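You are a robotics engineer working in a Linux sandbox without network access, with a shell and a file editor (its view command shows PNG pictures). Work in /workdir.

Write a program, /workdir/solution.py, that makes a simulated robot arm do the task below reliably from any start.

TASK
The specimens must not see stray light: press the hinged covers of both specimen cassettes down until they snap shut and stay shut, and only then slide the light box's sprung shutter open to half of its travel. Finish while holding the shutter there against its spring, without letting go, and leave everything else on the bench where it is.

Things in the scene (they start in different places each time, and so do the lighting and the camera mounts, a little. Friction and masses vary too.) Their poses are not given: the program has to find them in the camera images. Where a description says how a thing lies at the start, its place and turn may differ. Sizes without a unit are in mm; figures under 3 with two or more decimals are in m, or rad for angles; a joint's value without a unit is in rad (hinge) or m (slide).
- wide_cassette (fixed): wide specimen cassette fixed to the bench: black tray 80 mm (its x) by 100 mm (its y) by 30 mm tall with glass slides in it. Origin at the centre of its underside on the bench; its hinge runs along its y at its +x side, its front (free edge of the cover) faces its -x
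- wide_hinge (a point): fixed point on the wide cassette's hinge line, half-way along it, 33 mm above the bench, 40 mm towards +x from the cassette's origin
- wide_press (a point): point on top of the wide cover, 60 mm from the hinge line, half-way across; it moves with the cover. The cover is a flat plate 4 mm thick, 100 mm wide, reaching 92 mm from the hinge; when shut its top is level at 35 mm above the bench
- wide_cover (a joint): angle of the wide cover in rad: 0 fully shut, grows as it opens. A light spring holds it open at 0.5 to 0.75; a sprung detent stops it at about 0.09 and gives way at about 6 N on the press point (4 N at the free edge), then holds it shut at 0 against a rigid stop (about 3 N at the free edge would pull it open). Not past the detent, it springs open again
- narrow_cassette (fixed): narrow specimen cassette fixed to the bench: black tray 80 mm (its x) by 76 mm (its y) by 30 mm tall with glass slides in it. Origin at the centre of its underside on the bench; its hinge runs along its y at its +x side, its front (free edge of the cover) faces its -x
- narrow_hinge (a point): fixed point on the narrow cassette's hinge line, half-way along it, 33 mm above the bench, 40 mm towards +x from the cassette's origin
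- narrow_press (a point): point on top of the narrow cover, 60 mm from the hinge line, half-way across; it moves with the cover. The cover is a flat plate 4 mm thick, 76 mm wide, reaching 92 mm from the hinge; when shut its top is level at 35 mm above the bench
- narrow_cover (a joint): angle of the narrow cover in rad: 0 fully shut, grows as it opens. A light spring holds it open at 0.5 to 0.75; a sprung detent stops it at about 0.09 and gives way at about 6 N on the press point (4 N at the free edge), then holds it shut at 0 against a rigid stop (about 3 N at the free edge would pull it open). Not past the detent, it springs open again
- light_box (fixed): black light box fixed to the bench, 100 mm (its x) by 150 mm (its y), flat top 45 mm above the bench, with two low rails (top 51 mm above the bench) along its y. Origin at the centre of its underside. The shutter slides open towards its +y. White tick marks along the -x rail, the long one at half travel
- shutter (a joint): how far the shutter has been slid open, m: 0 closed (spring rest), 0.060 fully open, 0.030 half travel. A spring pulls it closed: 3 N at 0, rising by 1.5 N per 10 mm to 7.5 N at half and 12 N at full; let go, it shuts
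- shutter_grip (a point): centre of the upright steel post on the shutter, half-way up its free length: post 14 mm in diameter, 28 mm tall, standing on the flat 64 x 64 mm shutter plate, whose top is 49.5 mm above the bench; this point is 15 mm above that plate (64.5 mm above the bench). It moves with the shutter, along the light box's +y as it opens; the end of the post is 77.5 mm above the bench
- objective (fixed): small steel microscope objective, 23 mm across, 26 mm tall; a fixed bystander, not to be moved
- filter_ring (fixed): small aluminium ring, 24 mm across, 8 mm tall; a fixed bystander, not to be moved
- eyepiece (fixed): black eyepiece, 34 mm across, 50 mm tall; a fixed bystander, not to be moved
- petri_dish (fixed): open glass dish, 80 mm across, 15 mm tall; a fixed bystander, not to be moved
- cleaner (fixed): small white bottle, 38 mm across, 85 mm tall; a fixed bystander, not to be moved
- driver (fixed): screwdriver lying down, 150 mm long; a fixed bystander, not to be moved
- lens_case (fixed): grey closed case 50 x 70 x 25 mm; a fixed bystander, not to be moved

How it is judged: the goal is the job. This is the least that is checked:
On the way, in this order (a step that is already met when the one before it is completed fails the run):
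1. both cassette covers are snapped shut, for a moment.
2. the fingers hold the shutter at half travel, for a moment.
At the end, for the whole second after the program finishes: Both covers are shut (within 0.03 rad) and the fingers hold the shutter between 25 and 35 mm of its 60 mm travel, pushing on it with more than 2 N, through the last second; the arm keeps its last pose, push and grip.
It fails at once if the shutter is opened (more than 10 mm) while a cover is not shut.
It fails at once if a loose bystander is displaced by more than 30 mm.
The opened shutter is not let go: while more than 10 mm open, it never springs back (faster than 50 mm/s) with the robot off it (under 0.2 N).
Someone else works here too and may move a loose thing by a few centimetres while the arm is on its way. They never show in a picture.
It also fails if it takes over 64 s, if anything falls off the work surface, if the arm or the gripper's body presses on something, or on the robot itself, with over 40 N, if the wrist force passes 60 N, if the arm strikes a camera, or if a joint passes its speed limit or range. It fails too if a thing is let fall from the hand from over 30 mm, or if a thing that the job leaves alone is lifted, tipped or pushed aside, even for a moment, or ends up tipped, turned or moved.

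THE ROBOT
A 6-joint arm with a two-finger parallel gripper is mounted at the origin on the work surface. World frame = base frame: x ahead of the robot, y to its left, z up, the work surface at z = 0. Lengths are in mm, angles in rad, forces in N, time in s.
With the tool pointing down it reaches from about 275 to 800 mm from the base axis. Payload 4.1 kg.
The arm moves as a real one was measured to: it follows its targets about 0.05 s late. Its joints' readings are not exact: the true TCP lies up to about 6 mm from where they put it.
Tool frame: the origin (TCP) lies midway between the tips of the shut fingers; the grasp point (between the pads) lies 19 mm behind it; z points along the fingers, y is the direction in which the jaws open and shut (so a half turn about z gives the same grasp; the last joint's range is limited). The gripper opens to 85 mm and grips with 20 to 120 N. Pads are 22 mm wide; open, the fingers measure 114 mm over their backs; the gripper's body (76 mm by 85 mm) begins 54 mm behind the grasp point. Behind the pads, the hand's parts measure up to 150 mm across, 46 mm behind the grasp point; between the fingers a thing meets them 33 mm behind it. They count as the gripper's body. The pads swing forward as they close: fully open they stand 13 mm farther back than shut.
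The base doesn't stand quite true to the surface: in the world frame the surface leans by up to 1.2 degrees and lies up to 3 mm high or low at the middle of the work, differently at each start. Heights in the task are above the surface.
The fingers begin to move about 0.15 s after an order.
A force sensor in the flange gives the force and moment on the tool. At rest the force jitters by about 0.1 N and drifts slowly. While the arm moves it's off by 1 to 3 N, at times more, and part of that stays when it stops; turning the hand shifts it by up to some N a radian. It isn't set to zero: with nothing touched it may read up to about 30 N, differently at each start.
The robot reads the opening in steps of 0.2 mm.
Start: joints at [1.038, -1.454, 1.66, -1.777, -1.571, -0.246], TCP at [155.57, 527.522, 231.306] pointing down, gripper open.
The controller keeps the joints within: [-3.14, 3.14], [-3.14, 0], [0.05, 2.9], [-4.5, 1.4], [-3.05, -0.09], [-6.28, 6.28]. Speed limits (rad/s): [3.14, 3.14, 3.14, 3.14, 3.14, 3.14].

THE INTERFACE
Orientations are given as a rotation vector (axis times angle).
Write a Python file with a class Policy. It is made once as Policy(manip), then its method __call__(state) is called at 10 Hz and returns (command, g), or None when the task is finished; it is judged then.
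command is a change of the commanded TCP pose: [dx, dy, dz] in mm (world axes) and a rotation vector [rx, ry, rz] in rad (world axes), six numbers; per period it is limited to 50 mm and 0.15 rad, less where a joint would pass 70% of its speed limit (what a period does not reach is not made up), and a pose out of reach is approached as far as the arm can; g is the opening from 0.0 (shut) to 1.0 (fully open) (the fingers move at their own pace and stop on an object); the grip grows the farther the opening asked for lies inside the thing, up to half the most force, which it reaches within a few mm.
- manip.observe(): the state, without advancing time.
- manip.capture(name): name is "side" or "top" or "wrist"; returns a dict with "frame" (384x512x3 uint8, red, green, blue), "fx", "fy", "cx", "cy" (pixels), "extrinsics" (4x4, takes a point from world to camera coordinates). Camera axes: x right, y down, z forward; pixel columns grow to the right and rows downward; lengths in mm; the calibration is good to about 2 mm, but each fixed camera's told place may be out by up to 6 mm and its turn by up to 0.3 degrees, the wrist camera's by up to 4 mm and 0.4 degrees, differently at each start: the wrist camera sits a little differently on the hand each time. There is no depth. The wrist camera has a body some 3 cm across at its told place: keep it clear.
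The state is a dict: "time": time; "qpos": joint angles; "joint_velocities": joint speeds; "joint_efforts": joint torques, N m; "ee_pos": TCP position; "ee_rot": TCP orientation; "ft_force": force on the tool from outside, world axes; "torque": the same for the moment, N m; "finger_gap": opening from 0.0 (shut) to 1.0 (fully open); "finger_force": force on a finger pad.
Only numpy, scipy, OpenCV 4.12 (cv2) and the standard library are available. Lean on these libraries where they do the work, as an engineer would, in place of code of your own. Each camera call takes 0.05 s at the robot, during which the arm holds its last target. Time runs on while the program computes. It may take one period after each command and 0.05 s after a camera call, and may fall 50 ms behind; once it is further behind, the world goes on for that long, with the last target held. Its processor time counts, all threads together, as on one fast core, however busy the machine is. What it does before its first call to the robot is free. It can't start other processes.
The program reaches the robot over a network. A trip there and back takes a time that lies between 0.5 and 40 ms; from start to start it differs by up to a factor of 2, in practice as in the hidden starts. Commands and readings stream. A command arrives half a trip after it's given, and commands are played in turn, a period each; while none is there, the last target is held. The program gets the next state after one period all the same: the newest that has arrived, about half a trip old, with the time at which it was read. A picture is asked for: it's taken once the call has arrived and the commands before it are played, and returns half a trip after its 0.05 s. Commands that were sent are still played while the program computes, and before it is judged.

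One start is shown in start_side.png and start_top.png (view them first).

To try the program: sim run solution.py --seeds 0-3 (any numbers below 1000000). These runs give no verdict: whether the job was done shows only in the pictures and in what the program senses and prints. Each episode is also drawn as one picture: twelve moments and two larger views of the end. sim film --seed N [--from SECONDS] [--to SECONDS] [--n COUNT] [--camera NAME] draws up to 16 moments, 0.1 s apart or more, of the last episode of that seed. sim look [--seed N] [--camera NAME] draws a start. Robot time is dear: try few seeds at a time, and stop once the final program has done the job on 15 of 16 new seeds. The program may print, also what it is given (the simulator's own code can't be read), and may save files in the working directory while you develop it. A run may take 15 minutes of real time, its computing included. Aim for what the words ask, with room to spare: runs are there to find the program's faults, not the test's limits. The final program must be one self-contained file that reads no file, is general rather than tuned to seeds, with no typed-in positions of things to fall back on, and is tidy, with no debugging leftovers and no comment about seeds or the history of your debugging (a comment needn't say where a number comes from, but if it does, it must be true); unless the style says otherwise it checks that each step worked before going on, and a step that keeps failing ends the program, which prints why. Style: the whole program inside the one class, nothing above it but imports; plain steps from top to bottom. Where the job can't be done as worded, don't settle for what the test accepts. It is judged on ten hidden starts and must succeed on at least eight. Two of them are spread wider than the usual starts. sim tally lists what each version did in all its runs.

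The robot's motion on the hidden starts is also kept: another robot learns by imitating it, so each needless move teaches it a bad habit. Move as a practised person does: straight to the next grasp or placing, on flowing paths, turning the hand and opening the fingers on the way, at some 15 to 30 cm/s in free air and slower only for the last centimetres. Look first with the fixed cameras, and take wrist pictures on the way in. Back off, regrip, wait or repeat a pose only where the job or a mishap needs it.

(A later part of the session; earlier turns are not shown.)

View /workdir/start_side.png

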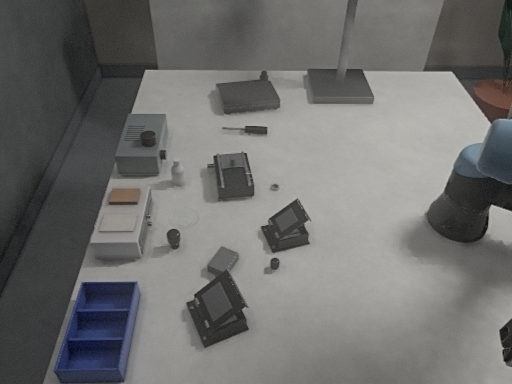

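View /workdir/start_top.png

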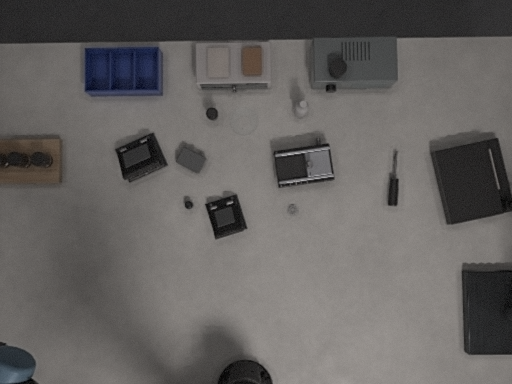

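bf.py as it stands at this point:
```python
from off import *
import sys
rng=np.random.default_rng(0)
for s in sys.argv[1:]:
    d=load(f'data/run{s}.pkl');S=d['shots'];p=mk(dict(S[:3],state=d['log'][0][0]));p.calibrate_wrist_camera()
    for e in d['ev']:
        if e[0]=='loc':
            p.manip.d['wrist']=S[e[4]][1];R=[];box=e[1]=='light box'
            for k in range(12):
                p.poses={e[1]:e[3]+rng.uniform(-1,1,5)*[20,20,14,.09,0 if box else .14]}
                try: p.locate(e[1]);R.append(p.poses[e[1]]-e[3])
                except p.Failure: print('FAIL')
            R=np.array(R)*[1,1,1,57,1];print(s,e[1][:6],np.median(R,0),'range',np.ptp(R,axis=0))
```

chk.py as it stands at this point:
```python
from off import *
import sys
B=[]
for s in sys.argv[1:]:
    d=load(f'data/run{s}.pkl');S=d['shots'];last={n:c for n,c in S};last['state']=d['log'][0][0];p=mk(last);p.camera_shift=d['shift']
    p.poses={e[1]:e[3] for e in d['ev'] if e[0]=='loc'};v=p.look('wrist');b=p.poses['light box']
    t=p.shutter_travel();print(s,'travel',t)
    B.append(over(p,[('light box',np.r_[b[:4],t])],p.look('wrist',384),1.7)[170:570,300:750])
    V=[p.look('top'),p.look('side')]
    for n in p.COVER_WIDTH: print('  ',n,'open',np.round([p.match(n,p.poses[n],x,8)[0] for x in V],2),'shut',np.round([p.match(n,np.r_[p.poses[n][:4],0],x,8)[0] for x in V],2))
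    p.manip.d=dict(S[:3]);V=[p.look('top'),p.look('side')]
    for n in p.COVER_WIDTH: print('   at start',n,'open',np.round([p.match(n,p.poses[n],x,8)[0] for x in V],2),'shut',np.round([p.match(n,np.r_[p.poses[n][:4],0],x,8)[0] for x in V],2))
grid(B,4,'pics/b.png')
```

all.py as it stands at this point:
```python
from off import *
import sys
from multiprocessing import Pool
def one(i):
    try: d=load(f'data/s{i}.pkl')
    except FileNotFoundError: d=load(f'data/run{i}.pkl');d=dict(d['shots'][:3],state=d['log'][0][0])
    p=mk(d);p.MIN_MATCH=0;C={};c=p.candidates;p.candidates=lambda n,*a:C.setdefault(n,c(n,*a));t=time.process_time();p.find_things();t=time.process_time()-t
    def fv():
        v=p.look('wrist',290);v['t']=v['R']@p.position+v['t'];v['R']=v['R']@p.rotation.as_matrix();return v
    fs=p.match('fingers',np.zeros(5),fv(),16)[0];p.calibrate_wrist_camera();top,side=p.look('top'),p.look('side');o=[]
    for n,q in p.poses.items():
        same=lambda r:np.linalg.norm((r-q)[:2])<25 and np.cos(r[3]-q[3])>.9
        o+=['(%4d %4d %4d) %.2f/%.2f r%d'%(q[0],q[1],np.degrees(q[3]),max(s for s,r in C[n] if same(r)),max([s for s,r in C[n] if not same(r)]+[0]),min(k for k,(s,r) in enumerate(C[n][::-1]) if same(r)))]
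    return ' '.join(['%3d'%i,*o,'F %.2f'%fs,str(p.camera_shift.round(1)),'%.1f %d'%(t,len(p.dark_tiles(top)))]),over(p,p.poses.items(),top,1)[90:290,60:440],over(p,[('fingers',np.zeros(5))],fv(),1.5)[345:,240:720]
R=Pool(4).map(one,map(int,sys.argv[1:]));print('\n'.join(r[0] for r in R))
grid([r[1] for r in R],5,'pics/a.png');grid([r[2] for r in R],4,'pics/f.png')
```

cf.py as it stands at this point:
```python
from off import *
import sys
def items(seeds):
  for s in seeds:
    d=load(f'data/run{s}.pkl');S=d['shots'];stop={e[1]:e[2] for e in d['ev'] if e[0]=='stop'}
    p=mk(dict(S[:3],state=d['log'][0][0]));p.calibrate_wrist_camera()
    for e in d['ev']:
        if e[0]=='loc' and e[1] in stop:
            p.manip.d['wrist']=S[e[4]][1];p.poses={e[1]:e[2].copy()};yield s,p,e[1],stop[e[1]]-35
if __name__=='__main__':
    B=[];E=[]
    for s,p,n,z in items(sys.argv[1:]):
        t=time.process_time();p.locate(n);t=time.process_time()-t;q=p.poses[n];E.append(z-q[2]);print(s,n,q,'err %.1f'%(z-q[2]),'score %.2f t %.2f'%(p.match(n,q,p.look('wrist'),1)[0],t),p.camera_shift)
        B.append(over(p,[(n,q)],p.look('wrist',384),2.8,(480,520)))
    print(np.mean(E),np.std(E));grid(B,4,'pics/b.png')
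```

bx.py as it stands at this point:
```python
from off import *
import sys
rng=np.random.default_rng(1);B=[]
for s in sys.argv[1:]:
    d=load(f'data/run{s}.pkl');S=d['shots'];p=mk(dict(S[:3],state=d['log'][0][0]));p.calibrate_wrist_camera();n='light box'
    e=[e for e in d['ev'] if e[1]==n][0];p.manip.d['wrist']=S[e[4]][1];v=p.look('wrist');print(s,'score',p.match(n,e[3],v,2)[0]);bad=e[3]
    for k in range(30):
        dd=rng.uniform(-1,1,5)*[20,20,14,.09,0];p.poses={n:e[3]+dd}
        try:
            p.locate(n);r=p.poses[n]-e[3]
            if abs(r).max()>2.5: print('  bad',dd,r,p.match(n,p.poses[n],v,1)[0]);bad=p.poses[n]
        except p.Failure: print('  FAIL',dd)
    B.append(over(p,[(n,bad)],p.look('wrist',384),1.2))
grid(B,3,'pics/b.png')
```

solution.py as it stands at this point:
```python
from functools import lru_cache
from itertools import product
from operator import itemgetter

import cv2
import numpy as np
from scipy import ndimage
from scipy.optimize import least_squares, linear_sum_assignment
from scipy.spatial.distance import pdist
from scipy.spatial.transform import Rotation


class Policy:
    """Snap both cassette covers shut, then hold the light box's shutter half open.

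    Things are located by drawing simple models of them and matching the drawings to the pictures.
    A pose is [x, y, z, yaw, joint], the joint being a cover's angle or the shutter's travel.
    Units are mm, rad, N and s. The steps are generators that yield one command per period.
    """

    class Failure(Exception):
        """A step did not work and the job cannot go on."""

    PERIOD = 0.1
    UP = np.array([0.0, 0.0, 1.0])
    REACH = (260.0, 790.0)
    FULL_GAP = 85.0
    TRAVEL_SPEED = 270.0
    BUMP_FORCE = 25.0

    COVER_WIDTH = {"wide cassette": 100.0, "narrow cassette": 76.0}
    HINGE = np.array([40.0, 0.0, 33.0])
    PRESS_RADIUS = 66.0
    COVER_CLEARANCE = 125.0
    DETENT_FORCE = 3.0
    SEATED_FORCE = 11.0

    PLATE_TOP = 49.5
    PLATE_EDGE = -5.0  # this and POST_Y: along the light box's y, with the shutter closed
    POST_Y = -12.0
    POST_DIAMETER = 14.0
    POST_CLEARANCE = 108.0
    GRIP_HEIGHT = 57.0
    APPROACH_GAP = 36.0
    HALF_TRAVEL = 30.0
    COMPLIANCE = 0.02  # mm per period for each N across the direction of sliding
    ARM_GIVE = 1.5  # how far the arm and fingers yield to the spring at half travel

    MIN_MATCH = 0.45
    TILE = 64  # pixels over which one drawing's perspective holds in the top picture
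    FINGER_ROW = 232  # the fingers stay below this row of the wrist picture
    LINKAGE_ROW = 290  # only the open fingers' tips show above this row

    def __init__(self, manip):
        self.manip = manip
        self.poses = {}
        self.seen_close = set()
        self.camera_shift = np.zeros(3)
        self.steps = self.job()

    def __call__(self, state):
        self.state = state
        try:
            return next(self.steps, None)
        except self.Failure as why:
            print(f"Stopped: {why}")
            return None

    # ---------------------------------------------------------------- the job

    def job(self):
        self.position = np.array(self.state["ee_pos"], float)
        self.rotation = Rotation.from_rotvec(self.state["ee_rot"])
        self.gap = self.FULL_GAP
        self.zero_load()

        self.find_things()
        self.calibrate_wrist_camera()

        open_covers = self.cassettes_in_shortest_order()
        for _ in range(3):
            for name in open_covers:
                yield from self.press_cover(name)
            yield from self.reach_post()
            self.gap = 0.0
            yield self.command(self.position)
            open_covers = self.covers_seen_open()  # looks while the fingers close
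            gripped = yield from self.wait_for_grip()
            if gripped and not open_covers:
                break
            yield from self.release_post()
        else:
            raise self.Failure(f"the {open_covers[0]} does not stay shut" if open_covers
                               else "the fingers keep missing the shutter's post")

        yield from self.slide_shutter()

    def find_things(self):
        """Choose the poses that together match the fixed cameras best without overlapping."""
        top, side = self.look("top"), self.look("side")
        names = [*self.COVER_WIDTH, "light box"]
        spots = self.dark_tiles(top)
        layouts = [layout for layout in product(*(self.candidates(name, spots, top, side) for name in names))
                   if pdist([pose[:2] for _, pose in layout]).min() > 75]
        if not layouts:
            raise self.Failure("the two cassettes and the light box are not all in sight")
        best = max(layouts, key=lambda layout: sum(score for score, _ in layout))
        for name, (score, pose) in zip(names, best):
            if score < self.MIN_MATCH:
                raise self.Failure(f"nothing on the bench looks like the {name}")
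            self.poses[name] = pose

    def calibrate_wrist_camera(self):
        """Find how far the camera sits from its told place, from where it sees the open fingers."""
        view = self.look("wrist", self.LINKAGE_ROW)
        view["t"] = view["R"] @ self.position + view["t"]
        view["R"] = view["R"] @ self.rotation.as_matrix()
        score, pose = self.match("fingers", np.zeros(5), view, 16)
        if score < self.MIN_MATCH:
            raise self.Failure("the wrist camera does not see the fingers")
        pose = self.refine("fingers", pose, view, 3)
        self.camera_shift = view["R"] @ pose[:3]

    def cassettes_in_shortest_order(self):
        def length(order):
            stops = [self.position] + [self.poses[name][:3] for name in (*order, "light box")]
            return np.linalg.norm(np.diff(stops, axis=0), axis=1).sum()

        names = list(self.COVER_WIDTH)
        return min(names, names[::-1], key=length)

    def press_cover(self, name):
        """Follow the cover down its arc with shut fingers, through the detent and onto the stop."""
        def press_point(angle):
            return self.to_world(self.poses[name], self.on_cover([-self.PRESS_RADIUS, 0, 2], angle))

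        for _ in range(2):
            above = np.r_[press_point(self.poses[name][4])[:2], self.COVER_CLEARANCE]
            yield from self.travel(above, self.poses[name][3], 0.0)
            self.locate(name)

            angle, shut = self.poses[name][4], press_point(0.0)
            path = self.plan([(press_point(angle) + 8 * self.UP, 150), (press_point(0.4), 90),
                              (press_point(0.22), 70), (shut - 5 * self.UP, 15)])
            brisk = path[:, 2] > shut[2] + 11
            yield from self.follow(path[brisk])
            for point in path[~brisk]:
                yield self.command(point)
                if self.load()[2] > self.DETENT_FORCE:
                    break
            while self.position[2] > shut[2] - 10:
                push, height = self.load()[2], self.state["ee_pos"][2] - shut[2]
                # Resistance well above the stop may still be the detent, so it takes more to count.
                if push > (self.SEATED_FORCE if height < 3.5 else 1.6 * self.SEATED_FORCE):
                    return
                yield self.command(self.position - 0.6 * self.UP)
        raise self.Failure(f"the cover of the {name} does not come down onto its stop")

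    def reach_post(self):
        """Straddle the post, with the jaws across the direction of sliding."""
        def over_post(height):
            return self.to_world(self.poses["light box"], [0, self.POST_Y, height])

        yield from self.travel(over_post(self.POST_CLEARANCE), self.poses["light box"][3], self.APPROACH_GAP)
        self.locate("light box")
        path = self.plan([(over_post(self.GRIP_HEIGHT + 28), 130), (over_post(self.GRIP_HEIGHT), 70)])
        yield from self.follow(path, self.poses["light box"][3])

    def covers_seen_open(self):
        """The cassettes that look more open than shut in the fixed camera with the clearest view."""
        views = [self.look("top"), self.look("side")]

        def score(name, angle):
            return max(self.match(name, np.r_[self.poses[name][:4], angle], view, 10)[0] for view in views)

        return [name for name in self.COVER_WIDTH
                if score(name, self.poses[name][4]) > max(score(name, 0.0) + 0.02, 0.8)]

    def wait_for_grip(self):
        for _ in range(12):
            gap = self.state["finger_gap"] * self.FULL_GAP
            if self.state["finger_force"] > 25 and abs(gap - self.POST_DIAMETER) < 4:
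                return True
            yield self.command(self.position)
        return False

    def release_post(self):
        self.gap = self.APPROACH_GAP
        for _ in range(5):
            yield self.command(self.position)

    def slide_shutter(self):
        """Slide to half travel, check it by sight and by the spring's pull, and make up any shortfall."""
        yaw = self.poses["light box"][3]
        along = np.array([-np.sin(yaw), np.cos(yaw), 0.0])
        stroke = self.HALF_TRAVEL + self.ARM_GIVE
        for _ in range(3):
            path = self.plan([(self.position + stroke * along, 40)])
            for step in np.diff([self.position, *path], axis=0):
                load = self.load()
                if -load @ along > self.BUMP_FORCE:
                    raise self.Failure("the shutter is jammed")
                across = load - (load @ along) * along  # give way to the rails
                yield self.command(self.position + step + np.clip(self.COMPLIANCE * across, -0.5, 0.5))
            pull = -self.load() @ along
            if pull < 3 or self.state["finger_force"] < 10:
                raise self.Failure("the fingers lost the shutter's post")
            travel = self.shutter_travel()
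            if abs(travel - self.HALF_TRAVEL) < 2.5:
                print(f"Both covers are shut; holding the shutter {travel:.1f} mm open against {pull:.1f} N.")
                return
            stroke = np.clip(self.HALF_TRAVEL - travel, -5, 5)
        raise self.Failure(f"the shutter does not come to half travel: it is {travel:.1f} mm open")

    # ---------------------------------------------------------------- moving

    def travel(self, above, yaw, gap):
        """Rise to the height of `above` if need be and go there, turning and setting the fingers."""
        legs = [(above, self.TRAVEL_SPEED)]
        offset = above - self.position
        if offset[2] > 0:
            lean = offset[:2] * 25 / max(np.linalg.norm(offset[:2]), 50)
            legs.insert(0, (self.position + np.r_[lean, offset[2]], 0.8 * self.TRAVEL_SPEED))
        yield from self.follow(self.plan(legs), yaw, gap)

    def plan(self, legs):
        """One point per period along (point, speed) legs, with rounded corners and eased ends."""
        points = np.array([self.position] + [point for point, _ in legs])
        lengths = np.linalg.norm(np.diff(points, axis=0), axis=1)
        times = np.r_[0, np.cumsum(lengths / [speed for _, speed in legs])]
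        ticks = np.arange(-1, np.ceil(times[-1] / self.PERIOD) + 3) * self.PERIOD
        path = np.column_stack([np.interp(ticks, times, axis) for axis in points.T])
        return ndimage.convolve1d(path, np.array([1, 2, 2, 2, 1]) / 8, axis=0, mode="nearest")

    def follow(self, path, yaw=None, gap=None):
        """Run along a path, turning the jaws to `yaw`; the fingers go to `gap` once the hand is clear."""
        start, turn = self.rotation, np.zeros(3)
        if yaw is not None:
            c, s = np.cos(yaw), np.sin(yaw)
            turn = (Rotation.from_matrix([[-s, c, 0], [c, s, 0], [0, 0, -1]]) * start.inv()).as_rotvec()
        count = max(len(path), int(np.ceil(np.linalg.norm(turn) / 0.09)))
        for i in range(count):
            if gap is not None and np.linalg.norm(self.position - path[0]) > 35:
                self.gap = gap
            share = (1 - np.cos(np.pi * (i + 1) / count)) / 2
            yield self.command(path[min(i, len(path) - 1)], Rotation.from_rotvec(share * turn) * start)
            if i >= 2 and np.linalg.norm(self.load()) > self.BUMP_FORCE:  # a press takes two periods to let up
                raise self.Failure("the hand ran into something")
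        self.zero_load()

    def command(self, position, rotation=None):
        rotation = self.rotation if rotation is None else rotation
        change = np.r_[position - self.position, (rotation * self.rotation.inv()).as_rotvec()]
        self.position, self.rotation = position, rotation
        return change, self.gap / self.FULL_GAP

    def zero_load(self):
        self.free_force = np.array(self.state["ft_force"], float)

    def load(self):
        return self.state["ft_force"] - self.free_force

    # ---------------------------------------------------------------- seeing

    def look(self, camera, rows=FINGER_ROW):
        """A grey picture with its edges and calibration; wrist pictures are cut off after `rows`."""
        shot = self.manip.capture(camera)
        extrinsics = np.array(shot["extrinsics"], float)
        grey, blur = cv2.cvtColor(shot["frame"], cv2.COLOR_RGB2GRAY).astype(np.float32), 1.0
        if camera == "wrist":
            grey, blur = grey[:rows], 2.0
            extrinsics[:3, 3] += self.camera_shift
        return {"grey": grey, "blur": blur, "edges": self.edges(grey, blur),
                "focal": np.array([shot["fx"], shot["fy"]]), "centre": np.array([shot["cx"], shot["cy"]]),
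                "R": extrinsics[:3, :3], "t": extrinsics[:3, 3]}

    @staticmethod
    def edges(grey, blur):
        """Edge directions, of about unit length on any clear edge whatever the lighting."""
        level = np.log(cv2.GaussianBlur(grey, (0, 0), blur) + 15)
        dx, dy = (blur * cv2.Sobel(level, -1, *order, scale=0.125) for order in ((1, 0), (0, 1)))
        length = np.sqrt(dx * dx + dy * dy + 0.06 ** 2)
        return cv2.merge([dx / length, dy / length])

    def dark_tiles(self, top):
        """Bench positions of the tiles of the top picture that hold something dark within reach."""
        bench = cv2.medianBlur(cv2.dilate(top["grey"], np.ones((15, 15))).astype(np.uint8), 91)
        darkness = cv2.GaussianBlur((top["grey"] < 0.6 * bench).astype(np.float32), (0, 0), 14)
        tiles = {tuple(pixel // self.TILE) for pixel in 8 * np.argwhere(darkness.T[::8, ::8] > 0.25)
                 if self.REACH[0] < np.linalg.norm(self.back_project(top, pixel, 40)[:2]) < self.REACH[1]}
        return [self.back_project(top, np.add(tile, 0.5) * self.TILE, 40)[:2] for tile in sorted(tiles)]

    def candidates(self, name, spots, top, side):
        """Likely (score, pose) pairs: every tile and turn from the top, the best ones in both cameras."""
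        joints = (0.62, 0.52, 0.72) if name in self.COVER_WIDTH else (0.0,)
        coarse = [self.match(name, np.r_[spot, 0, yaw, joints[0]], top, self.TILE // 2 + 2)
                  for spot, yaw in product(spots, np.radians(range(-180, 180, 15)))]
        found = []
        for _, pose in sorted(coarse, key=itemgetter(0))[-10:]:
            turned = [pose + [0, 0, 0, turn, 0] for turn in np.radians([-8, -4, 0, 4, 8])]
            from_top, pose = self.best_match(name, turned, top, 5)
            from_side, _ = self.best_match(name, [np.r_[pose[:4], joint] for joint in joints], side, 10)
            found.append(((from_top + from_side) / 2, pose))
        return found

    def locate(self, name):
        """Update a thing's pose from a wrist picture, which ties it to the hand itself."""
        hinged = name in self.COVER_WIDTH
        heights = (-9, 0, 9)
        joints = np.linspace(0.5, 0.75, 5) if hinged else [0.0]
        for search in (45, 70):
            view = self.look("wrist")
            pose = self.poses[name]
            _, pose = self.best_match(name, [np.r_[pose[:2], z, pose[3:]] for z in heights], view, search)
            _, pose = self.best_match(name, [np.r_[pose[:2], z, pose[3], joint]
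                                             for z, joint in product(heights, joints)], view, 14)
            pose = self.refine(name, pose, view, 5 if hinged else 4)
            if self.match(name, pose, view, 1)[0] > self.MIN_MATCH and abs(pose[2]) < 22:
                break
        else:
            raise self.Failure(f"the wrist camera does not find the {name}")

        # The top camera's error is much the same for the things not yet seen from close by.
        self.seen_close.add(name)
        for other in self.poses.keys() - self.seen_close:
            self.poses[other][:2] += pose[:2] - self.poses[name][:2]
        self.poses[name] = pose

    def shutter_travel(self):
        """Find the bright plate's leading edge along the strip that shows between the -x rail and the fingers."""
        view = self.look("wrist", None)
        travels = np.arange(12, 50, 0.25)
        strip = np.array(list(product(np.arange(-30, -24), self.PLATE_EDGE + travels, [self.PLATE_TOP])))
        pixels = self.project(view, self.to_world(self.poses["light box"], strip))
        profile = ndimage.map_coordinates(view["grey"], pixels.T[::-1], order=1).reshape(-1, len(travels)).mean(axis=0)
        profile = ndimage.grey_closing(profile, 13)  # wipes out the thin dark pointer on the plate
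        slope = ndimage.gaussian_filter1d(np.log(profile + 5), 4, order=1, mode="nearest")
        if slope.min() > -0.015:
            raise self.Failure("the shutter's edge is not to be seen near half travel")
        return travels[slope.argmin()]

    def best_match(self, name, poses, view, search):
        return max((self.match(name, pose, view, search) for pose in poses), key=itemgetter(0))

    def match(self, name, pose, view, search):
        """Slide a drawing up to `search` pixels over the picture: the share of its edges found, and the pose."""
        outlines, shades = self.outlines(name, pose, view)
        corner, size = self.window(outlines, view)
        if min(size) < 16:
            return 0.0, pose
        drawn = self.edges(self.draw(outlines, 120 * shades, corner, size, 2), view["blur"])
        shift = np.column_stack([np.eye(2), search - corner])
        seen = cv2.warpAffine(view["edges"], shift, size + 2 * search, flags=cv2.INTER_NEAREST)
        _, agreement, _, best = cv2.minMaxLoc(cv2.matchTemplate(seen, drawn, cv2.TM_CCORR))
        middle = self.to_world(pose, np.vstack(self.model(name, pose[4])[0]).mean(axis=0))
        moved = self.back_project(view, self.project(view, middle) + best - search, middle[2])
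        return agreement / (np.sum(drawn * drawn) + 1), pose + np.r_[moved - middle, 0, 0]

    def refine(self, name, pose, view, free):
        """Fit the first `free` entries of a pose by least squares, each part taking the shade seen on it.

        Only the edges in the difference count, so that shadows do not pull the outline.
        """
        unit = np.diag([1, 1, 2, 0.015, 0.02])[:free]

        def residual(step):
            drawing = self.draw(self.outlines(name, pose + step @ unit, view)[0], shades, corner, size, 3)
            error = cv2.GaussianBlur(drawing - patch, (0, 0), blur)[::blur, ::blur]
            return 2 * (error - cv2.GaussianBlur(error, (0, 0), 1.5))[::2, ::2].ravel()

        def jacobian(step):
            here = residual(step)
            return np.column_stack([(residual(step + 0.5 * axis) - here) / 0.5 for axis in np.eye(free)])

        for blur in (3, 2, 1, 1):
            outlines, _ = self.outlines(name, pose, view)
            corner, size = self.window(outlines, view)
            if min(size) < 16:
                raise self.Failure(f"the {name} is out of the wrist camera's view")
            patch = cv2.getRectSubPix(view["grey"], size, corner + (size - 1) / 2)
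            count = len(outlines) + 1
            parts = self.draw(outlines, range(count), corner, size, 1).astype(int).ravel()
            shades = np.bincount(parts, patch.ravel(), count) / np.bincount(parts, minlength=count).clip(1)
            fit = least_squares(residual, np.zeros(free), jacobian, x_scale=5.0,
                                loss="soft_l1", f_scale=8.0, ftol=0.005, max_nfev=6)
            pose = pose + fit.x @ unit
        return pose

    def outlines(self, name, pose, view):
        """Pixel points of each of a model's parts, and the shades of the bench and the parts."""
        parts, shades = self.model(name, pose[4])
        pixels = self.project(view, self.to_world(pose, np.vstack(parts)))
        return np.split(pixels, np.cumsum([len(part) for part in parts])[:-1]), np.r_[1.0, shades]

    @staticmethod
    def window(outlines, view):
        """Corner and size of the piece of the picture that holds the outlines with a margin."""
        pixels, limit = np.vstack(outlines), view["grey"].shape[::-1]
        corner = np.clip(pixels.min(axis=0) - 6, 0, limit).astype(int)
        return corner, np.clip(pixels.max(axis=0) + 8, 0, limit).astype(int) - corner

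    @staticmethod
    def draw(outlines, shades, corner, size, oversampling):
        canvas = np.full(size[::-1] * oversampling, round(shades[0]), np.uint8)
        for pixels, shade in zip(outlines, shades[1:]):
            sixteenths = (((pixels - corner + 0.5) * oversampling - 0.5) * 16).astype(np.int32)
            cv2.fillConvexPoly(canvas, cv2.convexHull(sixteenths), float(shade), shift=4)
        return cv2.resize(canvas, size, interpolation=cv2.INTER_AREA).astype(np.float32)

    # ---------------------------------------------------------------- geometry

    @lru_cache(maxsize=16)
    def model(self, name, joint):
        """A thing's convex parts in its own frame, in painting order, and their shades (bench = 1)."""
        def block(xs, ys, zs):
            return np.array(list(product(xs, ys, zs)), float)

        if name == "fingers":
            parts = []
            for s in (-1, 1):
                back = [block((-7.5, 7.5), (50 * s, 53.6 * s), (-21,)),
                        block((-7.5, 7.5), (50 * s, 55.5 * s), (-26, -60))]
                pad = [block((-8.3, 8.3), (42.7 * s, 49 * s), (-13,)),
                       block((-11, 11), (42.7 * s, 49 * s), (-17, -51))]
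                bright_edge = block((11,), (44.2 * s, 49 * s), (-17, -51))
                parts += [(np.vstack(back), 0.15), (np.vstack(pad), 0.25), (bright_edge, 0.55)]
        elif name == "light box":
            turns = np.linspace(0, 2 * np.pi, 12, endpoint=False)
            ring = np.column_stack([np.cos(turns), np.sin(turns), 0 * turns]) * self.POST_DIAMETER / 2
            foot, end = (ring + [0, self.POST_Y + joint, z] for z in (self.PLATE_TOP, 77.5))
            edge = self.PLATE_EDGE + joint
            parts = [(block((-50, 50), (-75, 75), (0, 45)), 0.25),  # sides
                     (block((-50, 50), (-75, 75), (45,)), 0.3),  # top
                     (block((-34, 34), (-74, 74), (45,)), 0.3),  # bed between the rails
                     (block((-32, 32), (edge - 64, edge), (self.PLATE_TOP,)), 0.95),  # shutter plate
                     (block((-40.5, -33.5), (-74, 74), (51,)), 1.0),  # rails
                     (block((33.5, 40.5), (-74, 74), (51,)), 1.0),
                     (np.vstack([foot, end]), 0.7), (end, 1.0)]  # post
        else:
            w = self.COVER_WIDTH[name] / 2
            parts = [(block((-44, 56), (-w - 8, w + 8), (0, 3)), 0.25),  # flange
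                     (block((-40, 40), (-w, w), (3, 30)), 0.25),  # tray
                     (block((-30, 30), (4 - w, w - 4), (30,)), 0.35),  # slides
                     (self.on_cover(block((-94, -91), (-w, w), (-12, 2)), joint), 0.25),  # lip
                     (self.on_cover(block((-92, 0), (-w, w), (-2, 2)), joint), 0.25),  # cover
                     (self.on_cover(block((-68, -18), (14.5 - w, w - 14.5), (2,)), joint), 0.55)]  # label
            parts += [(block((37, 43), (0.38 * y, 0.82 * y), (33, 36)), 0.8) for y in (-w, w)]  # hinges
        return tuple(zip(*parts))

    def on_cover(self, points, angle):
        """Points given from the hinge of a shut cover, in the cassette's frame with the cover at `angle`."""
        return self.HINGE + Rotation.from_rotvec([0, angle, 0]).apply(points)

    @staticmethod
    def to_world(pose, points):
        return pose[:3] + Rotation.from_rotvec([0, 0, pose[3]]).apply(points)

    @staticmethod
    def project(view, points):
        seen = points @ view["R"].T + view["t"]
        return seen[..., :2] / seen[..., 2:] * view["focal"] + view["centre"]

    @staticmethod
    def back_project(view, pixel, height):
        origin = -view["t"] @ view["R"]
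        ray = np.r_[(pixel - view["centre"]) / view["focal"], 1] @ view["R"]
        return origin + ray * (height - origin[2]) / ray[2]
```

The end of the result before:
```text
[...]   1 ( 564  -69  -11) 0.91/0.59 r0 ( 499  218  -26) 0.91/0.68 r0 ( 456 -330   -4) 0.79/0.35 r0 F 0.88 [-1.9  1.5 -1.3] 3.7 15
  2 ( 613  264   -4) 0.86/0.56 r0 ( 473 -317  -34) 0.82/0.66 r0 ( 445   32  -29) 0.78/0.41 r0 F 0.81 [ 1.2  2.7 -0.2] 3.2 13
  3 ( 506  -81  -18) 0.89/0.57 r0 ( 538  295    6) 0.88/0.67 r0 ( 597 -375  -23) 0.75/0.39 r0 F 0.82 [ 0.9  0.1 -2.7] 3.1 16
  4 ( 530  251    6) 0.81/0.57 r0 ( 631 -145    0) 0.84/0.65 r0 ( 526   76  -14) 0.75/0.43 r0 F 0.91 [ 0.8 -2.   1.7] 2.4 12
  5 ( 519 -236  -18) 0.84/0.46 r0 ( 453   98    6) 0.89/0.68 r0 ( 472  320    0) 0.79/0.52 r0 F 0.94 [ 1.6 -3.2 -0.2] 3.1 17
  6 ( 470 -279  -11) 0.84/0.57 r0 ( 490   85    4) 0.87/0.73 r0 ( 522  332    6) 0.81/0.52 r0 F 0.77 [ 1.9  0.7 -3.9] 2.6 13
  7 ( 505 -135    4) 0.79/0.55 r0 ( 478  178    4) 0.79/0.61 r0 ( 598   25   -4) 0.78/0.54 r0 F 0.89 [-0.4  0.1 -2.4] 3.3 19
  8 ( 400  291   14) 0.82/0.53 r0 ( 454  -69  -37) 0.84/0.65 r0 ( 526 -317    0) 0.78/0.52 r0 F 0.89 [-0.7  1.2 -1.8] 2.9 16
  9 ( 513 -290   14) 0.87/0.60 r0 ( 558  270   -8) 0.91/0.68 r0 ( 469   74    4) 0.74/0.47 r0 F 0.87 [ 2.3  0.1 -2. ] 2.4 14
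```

```bash
cd /workdir; export OPENBLAS_NUM_THREADS=1; python3 - <<'E'
s=open('solution.py').read()
def r(a,b):
    global s
    assert a in s,a
    s=s.replace(a,b)
def span(a,b,t):
    global s
    s=s[:s.index(a)]+t+s[s.index(b):]
span("    def look(","    def dark_tiles",'''    def look(self, camera, rows=FINGER_ROW):
        """A grey picture with its edges and calibration; wrist pictures are cut off after `rows`."""
        shot = self.manip.capture(camera)
        extrinsics = np.array(shot["extrinsics"], float)
        grey = cv2.cvtColor(shot["frame"], cv2.COLOR_RGB2GRAY).astype(np.float32)
        if camera == "wrist":
            grey = grey[:rows]
            extrinsics[:3, 3] += self.camera_shift
        return {"grey": grey, "edges": self.edges(grey), "R": extrinsics[:3, :3], "t": extrinsics[:3, 3],
                "focal": np.array([shot["fx"], shot["fy"]]), "centre": np.array([shot["cx"], shot["cy"]])}

    def halved(self, view):
        """The same view at half the resolution, for wide searches."""
        grey = cv2.resize(view["grey"], None, fx=0.5, fy=0.5, interpolation=cv2.INTER_AREA)
        return dict(view, grey=grey, edges=self.edges(grey), focal=view["focal"] / 2, centre=view["centre"] / 2 - 0.25)

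    @staticmethod
    def edges(grey):
        """Edge directions, of about unit length on any clear edge whatever the lighting."""
        level = np.log(cv2.GaussianBlur(grey, (5, 5), 0.9) + 15)
        dx, dy = (cv2.Sobel(level, -1, *order, scale=0.125) for order in ((1, 0), (0, 1)))
        length = np.sqrt(dx * dx + dy * dy + 0.06 ** 2)
        return cv2.merge([dx / length, dy / length])

''')
r(', 2), view["blur"])',', 2))')
r("        coarse = [self.match(name, np.r_[spot, 0, yaw, joints[0]], top, self.TILE // 2 + 2)","        small = self.halved(top)\n        coarse = [self.match(name, np.r_[spot, 0, yaw, joints[0]], small, self.TILE // 4 + 2)")
r('np.zeros(5), view, 16)','np.zeros(5), self.halved(view), 8)')
r('''(45, 70):
            view = self.look("wrist")
            pose = self.poses[name]
''','''(22, 35):
            view = self.look("wrist")
            small, pose = self.halved(view), self.poses[name]
''')
r("heights], view, search)","heights], small, search)");r("view, 14)","small, 7)");r("self.match(name, pose, view, 1)","self.match(name, pose, small, 1)")
open('solution.py','w').write(s)
E
sed -i "s/np.zeros(5),fv(),16/np.zeros(5),p.halved(fv()),8/" all.py; sed -i "s/p.match(n,q,p.look('wrist'),1)/p.match(n,q,p.halved(p.look('wrist')),1)/" cf.py; sed -i "s/v=p.look('wrist');print/v=p.halved(p.look('wrist'));print/" bx.py
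python3 all.py 111 112 $(seq 20 43) $(seq 0 9)
python3 bf.py $(seq 0 9) > o1 & python3 bx.py $(seq 0 9) > o2 & python3 cf.py $(seq 0 9); python3 chk.py $(seq 0 9); wait; cat o1 o2
```

View /workdir/pics/a.png

```text
111 ( 429 -221   18) 0.89/0.56 r0 ( 441  -58  -18) 0.82/0.66 r0 ( 553  167   11) 0.79/0.44 r0 F 0.86 [ 1.4  0.9 -1.3] 1.6 15
112 ( 405  323    4) 0.68/0.43 r0 ( 540    9   22) 0.83/0.51 r0 ( 457 -238   -8) 0.78/0.36 r0 F 0.74 [ 2.8 -0.5 -2.2] 2.1 22
 20 ( 451  259  -14) 0.85/0.58 r0 ( 597    5  -14) 0.91/0.68 r0 ( 490 -293   29) 0.73/0.40 r0 F 0.83 [ 0.9  0.1 -2.6] 1.5 15
 21 ( 575 -280    0) 0.81/0.53 r0 ( 565  -85  -18) 0.80/0.65 r0 ( 501  353    0) 0.71/0.49 r0 F 0.83 [ 0.8 -1.  -2.6] 2.4 16
 22 ( 468 -257   -8) 0.83/0.51 r0 ( 487   42   -8) 0.85/0.68 r0 ( 497  320   41) 0.70/0.37 r0 F 0.91 [1.2 0.9 0.1] 2.0 19
 23 ( 633  272  -14) 0.77/0.52 r0 ( 595 -335   -4) 0.82/0.61 r0 ( 485  -48  -22) 0.86/0.40 r0 F 0.73 [ 1.   1.7 -4.2] 1.5 15
 24 ( 448  339   26) 0.78/0.45 r0 ( 564 -288    6) 0.89/0.61 r0 ( 588   56  -22) 0.74/0.36 r0 F 0.89 [-2.3 -3.5 -0.6] 1.7 16
 25 ( 436 -165  -11) 0.78/0.56 r0 ( 574  127    0) 0.68/0.44 r0 ( 531  -15    4) 0.71/0.36 r0 F 0.83 [-1.7  1.5 -0.8] 2.2 18
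 26 ( 532   84   -8) 0.89/0.62 r0 ( 439  351    4) 0.86/0.69 r0 ( 534 -258  -22) 0.78/0.41 r0 F 0.75 [-0.2  3.2 -1.2] 1.5 15
 27 ( 431  251   22) 0.72/0.48 r0 ( 483 -137   11) 0.81/0.57 r0 ( 518   50  -14) 0.79/0.40 r0 F 0.95 [ 2.9 -0.7 -0.3] 1.9 16
 28 ( 442   90  -26) 0.74/0.54 r0 ( 516  226   -6) 0.78/0.54 r0 ( 515 -123   34) 0.81/0.40 r0 F 0.93 [-1.1 -2.1 -0.4] 1.6 16
 29 ( 569  359   18) 0.71/0.62 r0 ( 563 -269   -4) 0.84/0.58 r0 ( 478 -110  -34) 0.81/0.33 r0 F 0.75 [ 1.1  2.2 -2.5] 1.8 19
 30 ( 484 -337    0) 0.80/0.49 r0 ( 489   83   37) 0.86/0.66 r0 ( 420  233   -8) 0.79/0.41 r0 F 0.83 [0.8 1.6 1.2] 1.2 11
 31 ( 643 -213   23) 0.87/0.52 r0 ( 634  235   11) 0.89/0.67 r0 ( 561  -35   -6) 0.80/0.37 r0 F 0.81 [ 3.4 -1.8 -2.5] 1.7 15
 32 ( 455  340   -8) 0.77/0.59 r0 ( 586    0    8) 0.88/0.61 r0 ( 611 -296    0) 0.75/0.44 r0 F 0.86 [ 0.1  0.2 -2.8] 1.8 16
 33 ( 537 -265  -14) 0.82/0.52 r0 ( 483  336    4) 0.86/0.70 r0 ( 493  -78    4) 0.76/0.38 r0 F 0.90 [ 0.7 -3.7 -1. ] 1.7 18
 34 ( 482  184  -11) 0.71/0.49 r0 ( 464   21   -4) 0.76/0.57 r0 ( 484 -287   29) 0.77/0.43 r0 F 0.80 [-0.9  2.3 -1.3] 1.6 15
 35 ( 610 -260    0) 0.77/0.41 r0 ( 588 -126   -6) 0.82/0.63 r0 ( 493  337   14) 0.71/0.45 r0 F 0.80 [1.5 1.3 2.5] 1.3 13
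 36 ( 434 -113  -26) 0.80/0.52 r0 ( 577 -313  -18) 0.76/0.60 r0 ( 417  124   11) 0.74/0.36 r0 F 0.97 [ 2.2 -1.   0.5] 2.2 20
 37 ( 582  162  -11) 0.86/0.55 r0 ( 418 -170   26) 0.84/0.65 r0 ( 497    9    4) 0.75/0.36 r0 F 0.87 [-0.3  0.3  1.5] 2.3 17
 38 ( 591  352    4) 0.77/0.43 r0 ( 445  -24  -37) 0.73/0.61 r3 ( 579 -220   -4) 0.80/0.36 r0 F 0.76 [ 1.3  2.1 -1.8] 2.8 18
 39 ( 472  -62  -37) 0.75/0.55 r0 ( 551 -164   11) 0.82/0.53 r0 ( 460  364  -14) 0.78/0.50 r0 F 0.88 [ 2.4 -1.6 -1.6] 1.6 15
 40 ( 504  117    0) 0.90/0.61 r0 ( 630 -170    0) 0.89/0.58 r0 ( 561  312    6) 0.82/0.28 r0 F 0.95 [-1.9 -0.4  2. ] 1.8 16
 41 ( 394 -190    0) 0.81/0.49 r0 ( 562    5   -4) 0.78/0.58 r0 ( 432  203   22) 0.80/0.38 r0 F 0.74 [ 0.6 -1.4 -4.8] 2.1 18
 42 ( 604  235    6) 0.76/0.51 r0 ( 514 -239   18) 0.77/0.54 r0 ( 472   33   23) 0.78/0.40 r0 F 0.89 [-0.9  0.3 -1.3] 1.8 18
 43 ( 533   64   29) 0.89/0.56 r0 ( 592 -291    0) 0.89/0.63 r0 ( 400  316    4) 0.78/0.39 r0 F 0.83 [ 0.6 -2.5 -2.8] 1.8 16
  0 ( 590 -297  -41) 0.83/0.47 r0 ( 505  168  -41) 0.84/0.64 r0 ( 500  -66   -4) 0.84/0.37 r0 F 0.80 [ 2.   1.9 -1.3] 1.9 16
  1 ( 564  -69  -11) 0.90/0.58 r0 ( 499  218  -26) 0.90/0.58 r0 ( 456 -330   -4) 0.78/0.34 r0 F 0.85 [-1.9  1.5 -1.4] 2.0 15
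  2 ( 613  264   -4) 0.85/0.55 r0 ( 473 -317  -34) 0.81/0.66 r0 ( 445   32  -29) 0.77/0.40 r0 F 0.80 [ 1.2  2.7 -0.2] 2.1 13
  3 ( 506  -81  -18) 0.88/0.56 r0 ( 538  295    6) 0.87/0.52 r0 ( 597 -375  -23) 0.73/0.39 r0 F 0.82 [ 0.8  0.1 -2.8] 2.5 16
  4 ( 530  251    6) 0.79/0.46 r0 ( 631 -145    0) 0.84/0.65 r0 ( 526   76  -14) 0.74/0.42 r0 F 0.91 [ 0.8 -2.   1.7] 1.4 12
  5 ( 519 -236  -18) 0.83/0.44 r0 ( 453   98    6) 0.89/0.67 r0 ( 472  320    0) 0.77/0.53 r0 F 0.93 [ 1.6 -3.2 -0.2] 1.9 17
  6 ( 470 -279  -11) 0.83/0.53 r0 ( 490   85    4) 0.86/0.71 r0 ( 522  332    6) 0.80/0.52 r0 F 0.76 [ 1.9  0.7 -3.9] 1.7 13
  7 ( 508 -135    4) 0.79/0.54 r0 ( 478  178    4) 0.78/0.53 r0 ( 598   25   -4) 0.77/0.35 r0 F 0.90 [-0.4  0.1 -2.4] 2.4 19
  8 ( 400  291   14) 0.81/0.52 r0 ( 454  -69  -37) 0.83/0.65 r0 ( 526 -317    0) 0.77/0.46 r0 F 0.88 [-0.7  1.2 -1.8] 1.9 16
  9 ( 513 -290   14) 0.86/0.60 r0 ( 558  270   -8) 0.90/0.59 r0 ( 469   74    4) 0.72/0.34 r0 F 0.87 [ 2.3  0.1 -2. ] 1.6 14
0 narrow cassette [500.59 164.41   8.58  -0.73   0.65] err -1.6 score 0.97 t 0.10 [ 2.    1.94 -1.32]
0 wide cassette [ 584.17 -303.61    1.71   -0.7     0.55] err 0.5 score 0.87 t 0.13 [ 2.    1.94 -1.32]
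1 narrow cassette [508.09 208.35   0.13  -0.46   0.58] err 2.4 score 0.92 t 0.11 [-1.93  1.47 -1.38]
1 wide cassette [570.08 -81.59   1.63  -0.2    0.66] err 0.2 score 0.80 t 0.13 [-1.93  1.47 -1.38]
2 wide cassette [609.55 260.03   6.97  -0.09   0.61] err -0.9 score 0.83 t 0.11 [ 1.18  2.73 -0.16]
2 narrow cassette [ 470.17 -322.9    -3.84   -0.62    0.59] err 1.0 score 0.94 t 0.11 [ 1.18  2.73 -0.16]
3 narrow cassette [541.4  296.76   0.68   0.1    0.59] err 0.1 score 0.89 t 0.12 [ 0.82  0.06 -2.85]
3 wide cassette [506.27 -80.34  -0.22  -0.36   0.59] err -2.2 score 0.86 t 0.12 [ 0.82  0.06 -2.85]
4 wide cassette [533.33 247.04   3.46   0.13   0.64] err 0.9 score 0.86 t 0.09 [ 0.8  -1.98  1.59]
4 narrow cassette [ 632.47 -152.78    4.43   -0.03    0.68] err 0.4 score 0.96 t 0.08 [ 0.8  -1.98  1.59]
5 wide cassette [ 519.92 -243.76   -2.49   -0.34    0.66] err 0.0 score 0.85 t 0.08 [ 1.56 -3.23 -0.25]
5 narrow cassette [454.62  96.77   3.13   0.11   0.62] err -0.1 score 0.96 t 0.08 [ 1.56 -3.23 -0.25]
6 wide cassette [ 471.68 -281.45    3.15   -0.21    0.64] err 1.9 score 0.91 t 0.08 [ 1.92  0.67 -3.85]
6 narrow cassette [493.74  83.31   3.6    0.05   0.62] err 2.2 score 1.01 t 0.09 [ 1.92  0.67 -3.85]
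7 narrow cassette [482.06 178.09   6.33   0.01   0.59] err -0.6 score 0.93 t 0.07 [-0.4   0.09 -2.39]
7 wide cassette [ 507.37 -140.71    2.06    0.08    0.58] err -1.2 score 0.82 t 0.08 [-0.4   0.09 -2.39]
8 wide cassette [403.24 294.66   2.09   0.27   0.59] err -0.0 score 0.91 t 0.09 [-0.73  1.23 -1.84]
8 narrow cassette [454.61 -68.1    0.45  -0.63   0.63] err 1.4 score 0.99 t 0.07 [-0.73  1.23 -1.84]
9 narrow cassette [554.59 265.89  -2.3   -0.15   0.64] err 1.8 score 0.94 t 0.09 [ 2.28  0.07 -2.03]
9 wide cassette [ 506.74 -297.86    2.67    0.3     0.61] err 1.4 score 0.87 t 0.08 [ 2.28  0.07 -2.03]
0.38426978597991734 1.2315770405347333
0 travel 28.75
   wide cassette open [0.75 0.33] shut [0.85 0.67]
   narrow cassette open [0.82 0.44] shut [0.88 0.91]
   at start wide cassette open [0.94 0.77] shut [0.66 0.49]
   at start narrow cassette open [0.89 0.78] shut [0.72 0.49]
1 travel 29.0
   wide cassette open [0.8  0.46] shut [0.89 0.9 ]
   narrow cassette open [0.81 0.49] shut [0.93 0.92]
   at start wide cassette open [0.91 0.92] shut [0.63 0.5 ]
   at start narrow cassette open [0.9  0.91] shut [0.69 0.45]
2 travel 29.75
   wide cassette open [0.56 0.39] shut [0.81 0.92]
   narrow cassette open [0.76 0.29] shut [0.9  0.69]
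   at start wide cassette open [0.84 0.86] shut [0.52 0.44]
   at start narrow cassette open [0.91 0.7 ] shut [0.56 0.52]
3 travel 29.5
   wide cassette open [0.67 0.45] shut [0.83 0.89]
   narrow cassette open [0.57 0.4 ] shut [0.84 0.89]
   at start wide cassette open [0.92 0.85] shut [0.68 0.53]
   at start narrow cassette open [0.88 0.83] shut [0.61 0.51]
4 travel 28.75
   wide cassette open [0.68 0.47] shut [0.86 0.81]
   narrow cassette open [0.81 0.42] shut [0.87 0.82]
   at start wide cassette open [0.85 0.76] shut [0.52 0.49]
   at start narrow cassette open [0.9  0.81] shut [0.69 0.51]
5 travel 29.75
   wide cassette open [0.72 0.43] shut [0.88 0.89]
   narrow cassette open [0.72 0.28] shut [0.83 0.35]
   at start wide cassette open [0.94 0.79] shut [0.55 0.57]
   at start narrow cassette open [0.91 0.89] shut [0.63 0.53]
6 travel 28.75
   wide cassette open [0.62 0.36] shut [0.81 0.61]
   narrow cassette open [0.76 0.27] shut [0.85 0.3 ]
   at start wide cassette open [0.81 0.88] shut [0.57 0.52]
   at start narrow cassette open [0.83 0.92] shut [0.62 0.53]
7 travel 29.25
   wide cassette open [0.49 0.31] shut [0.52 0.65]
   narrow cassette open [0.7  0.44] shut [0.84 0.83]
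   at start wide cassette open [0.83 0.8 ] shut [0.65 0.51]
   at start narrow cassette open [0.83 0.84] shut [0.65 0.51]
8 travel 29.75
   wide cassette open [0.69 0.41] shut [0.9  0.72]
   narrow cassette open [0.8  0.44] shut [0.9  0.85]
   at start wide cassette open [0.86 0.77] shut [0.58 0.54]
   at start narrow cassette open [0.93 0.78] shut [0.67 0.52]
9 travel 29.0
   wide cassette open [0.71 0.39] shut [0.85 0.72]
   narrow cassette open [0.68 0.4 ] shut [0.89 0.82]
   at start wide cassette open [0.88 0.83] shut [0.62 0.5 ]
   at start narrow cassette open [0.93 0.88] shut [0.49 0.42]
0 narrow [ 1.07 -0.44 -0.26 -0.07  0.03] range [0.04 0.12 0.41 0.08 0.  ]
0 wide c [ 1.68 -0.88 -1.01  0.06  0.02] range [0.02 0.05 0.14 0.02 0.  ]
0 light  [-0.02  0.18 -0.63 -0.11  0.  ] range [0.04 0.28 0.14 0.16 0.  ]
1 narrow [ 1.06  0.19 -0.27 -0.1   0.03] range [0.19 0.5  1.61 0.17 0.  ]
1 wide c [ 1.03  0.63 -0.   -0.16  0.02] range [0.12 0.12 0.33 0.09 0.  ]
1 light  [0.14 1.13 0.33 0.02 0.  ] range [0.04 0.43 0.45 0.1  0.  ]
2 wide c [ 3.19 -0.01  0.36  0.22 -0.02] range [0.3  8.94 4.46 0.31 0.02]
2 narrow [ 2.08 -1.09  1.05 -0.07  0.01] range [0.04 0.1  0.25 0.03 0.  ]
2 light  [-0.19 -0.13  0.27 -0.02  0.  ] range [0.14 0.22 0.6  0.06 0.  ]
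3 narrow [ 5.92  0.05 -6.9   0.27 -0.06] range [0.44 0.15 1.1  0.08 0.  ]
3 wide c [ 3.14 -0.97 -0.88  0.15 -0.  ] range [0.05 0.03 0.16 0.03 0.  ]
3 light  [-0.01  0.18  0.08  0.03  0.  ] range [0.04 0.06 0.11 0.07 0.  ]
4 wide c [ 0.34  0.16  4.86 -1.13  0.02] range [0.92 0.14 1.97 0.49 0.01]
4 narrow [ 0.04  1.2   2.1  -0.68  0.03] range [0.03 0.03 0.12 0.02 0.  ]
4 light  [-0.23 -0.98 -0.89 -0.11  0.  ] range [0.04 0.13 0.22 0.06 0.  ]
5 wide c [ 1.41 -0.39  3.21 -0.22  0.  ] range [0.07 0.05 0.31 0.07 0.  ]
5 narrow [ 1.75  0.56  3.45 -0.12 -0.  ] range [0.04 0.01 0.21 0.06 0.  ]
5 light  [ 0.09 -0.4   0.23  0.03  0.  ] range [0.05 0.07 0.19 0.08 0.  ]
6 wide c [0.01 0.07 0.03 0.02 0.  ] range [0.05 0.03 0.16 0.06 0.  ]
6 narrow [-0.11  0.12  0.24 -0.06  0.  ] range [0.14 0.08 0.36 0.08 0.  ]
6 light  [ 0.01 -0.1   0.06 -0.01  0.  ] range [0.06 0.27 0.25 0.08 0.  ]
7 narrow [-0.12  0.03  0.28 -0.04  0.  ] range [0.2  0.13 0.57 0.07 0.  ]
7 wide c [ 0.03 -0.04 -0.1   0.02 -0.  ] range [0.12 0.04 0.29 0.04 0.  ]
7 light  [-0.01 -0.15  0.08 -0.    0.  ] range [0.14 0.2  0.19 0.22 0.  ]
8 wide c [ 0.03 -0.04 -0.1   0.01 -0.  ] range [0.19 0.05 0.52 0.12 0.  ]
8 narrow [-0.03 -0.04 -0.05 -0.01 -0.  ] range [0.02 0.16 0.3  0.05 0.  ]
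8 light  [-0.01 -0.04  0.06 -0.02  0.  ] range [0.07 0.08 0.17 0.07 0.  ]
9 narrow [-0.01  0.02  0.05 -0.01  0.  ] range [0.06 0.08 0.23 0.06 0.  ]
9 wide c [-0.    0.   -0.   -0.01  0.  ] range [0.03 0.03 0.09 0.03 0.  ]
9 light  [-0.    0.02  0.01  0.    0.  ] range [0.04 0.13 0.25 0.06 0.  ]
0 score 0.88265246
1 score 0.84586006
2 score 0.87105995
3 score 0.84602284
4 score 0.82878685
5 score 0.8522766
6 score 0.8454929
7 score 0.8181731
8 score 0.81623083
9 score 0.82504934
```

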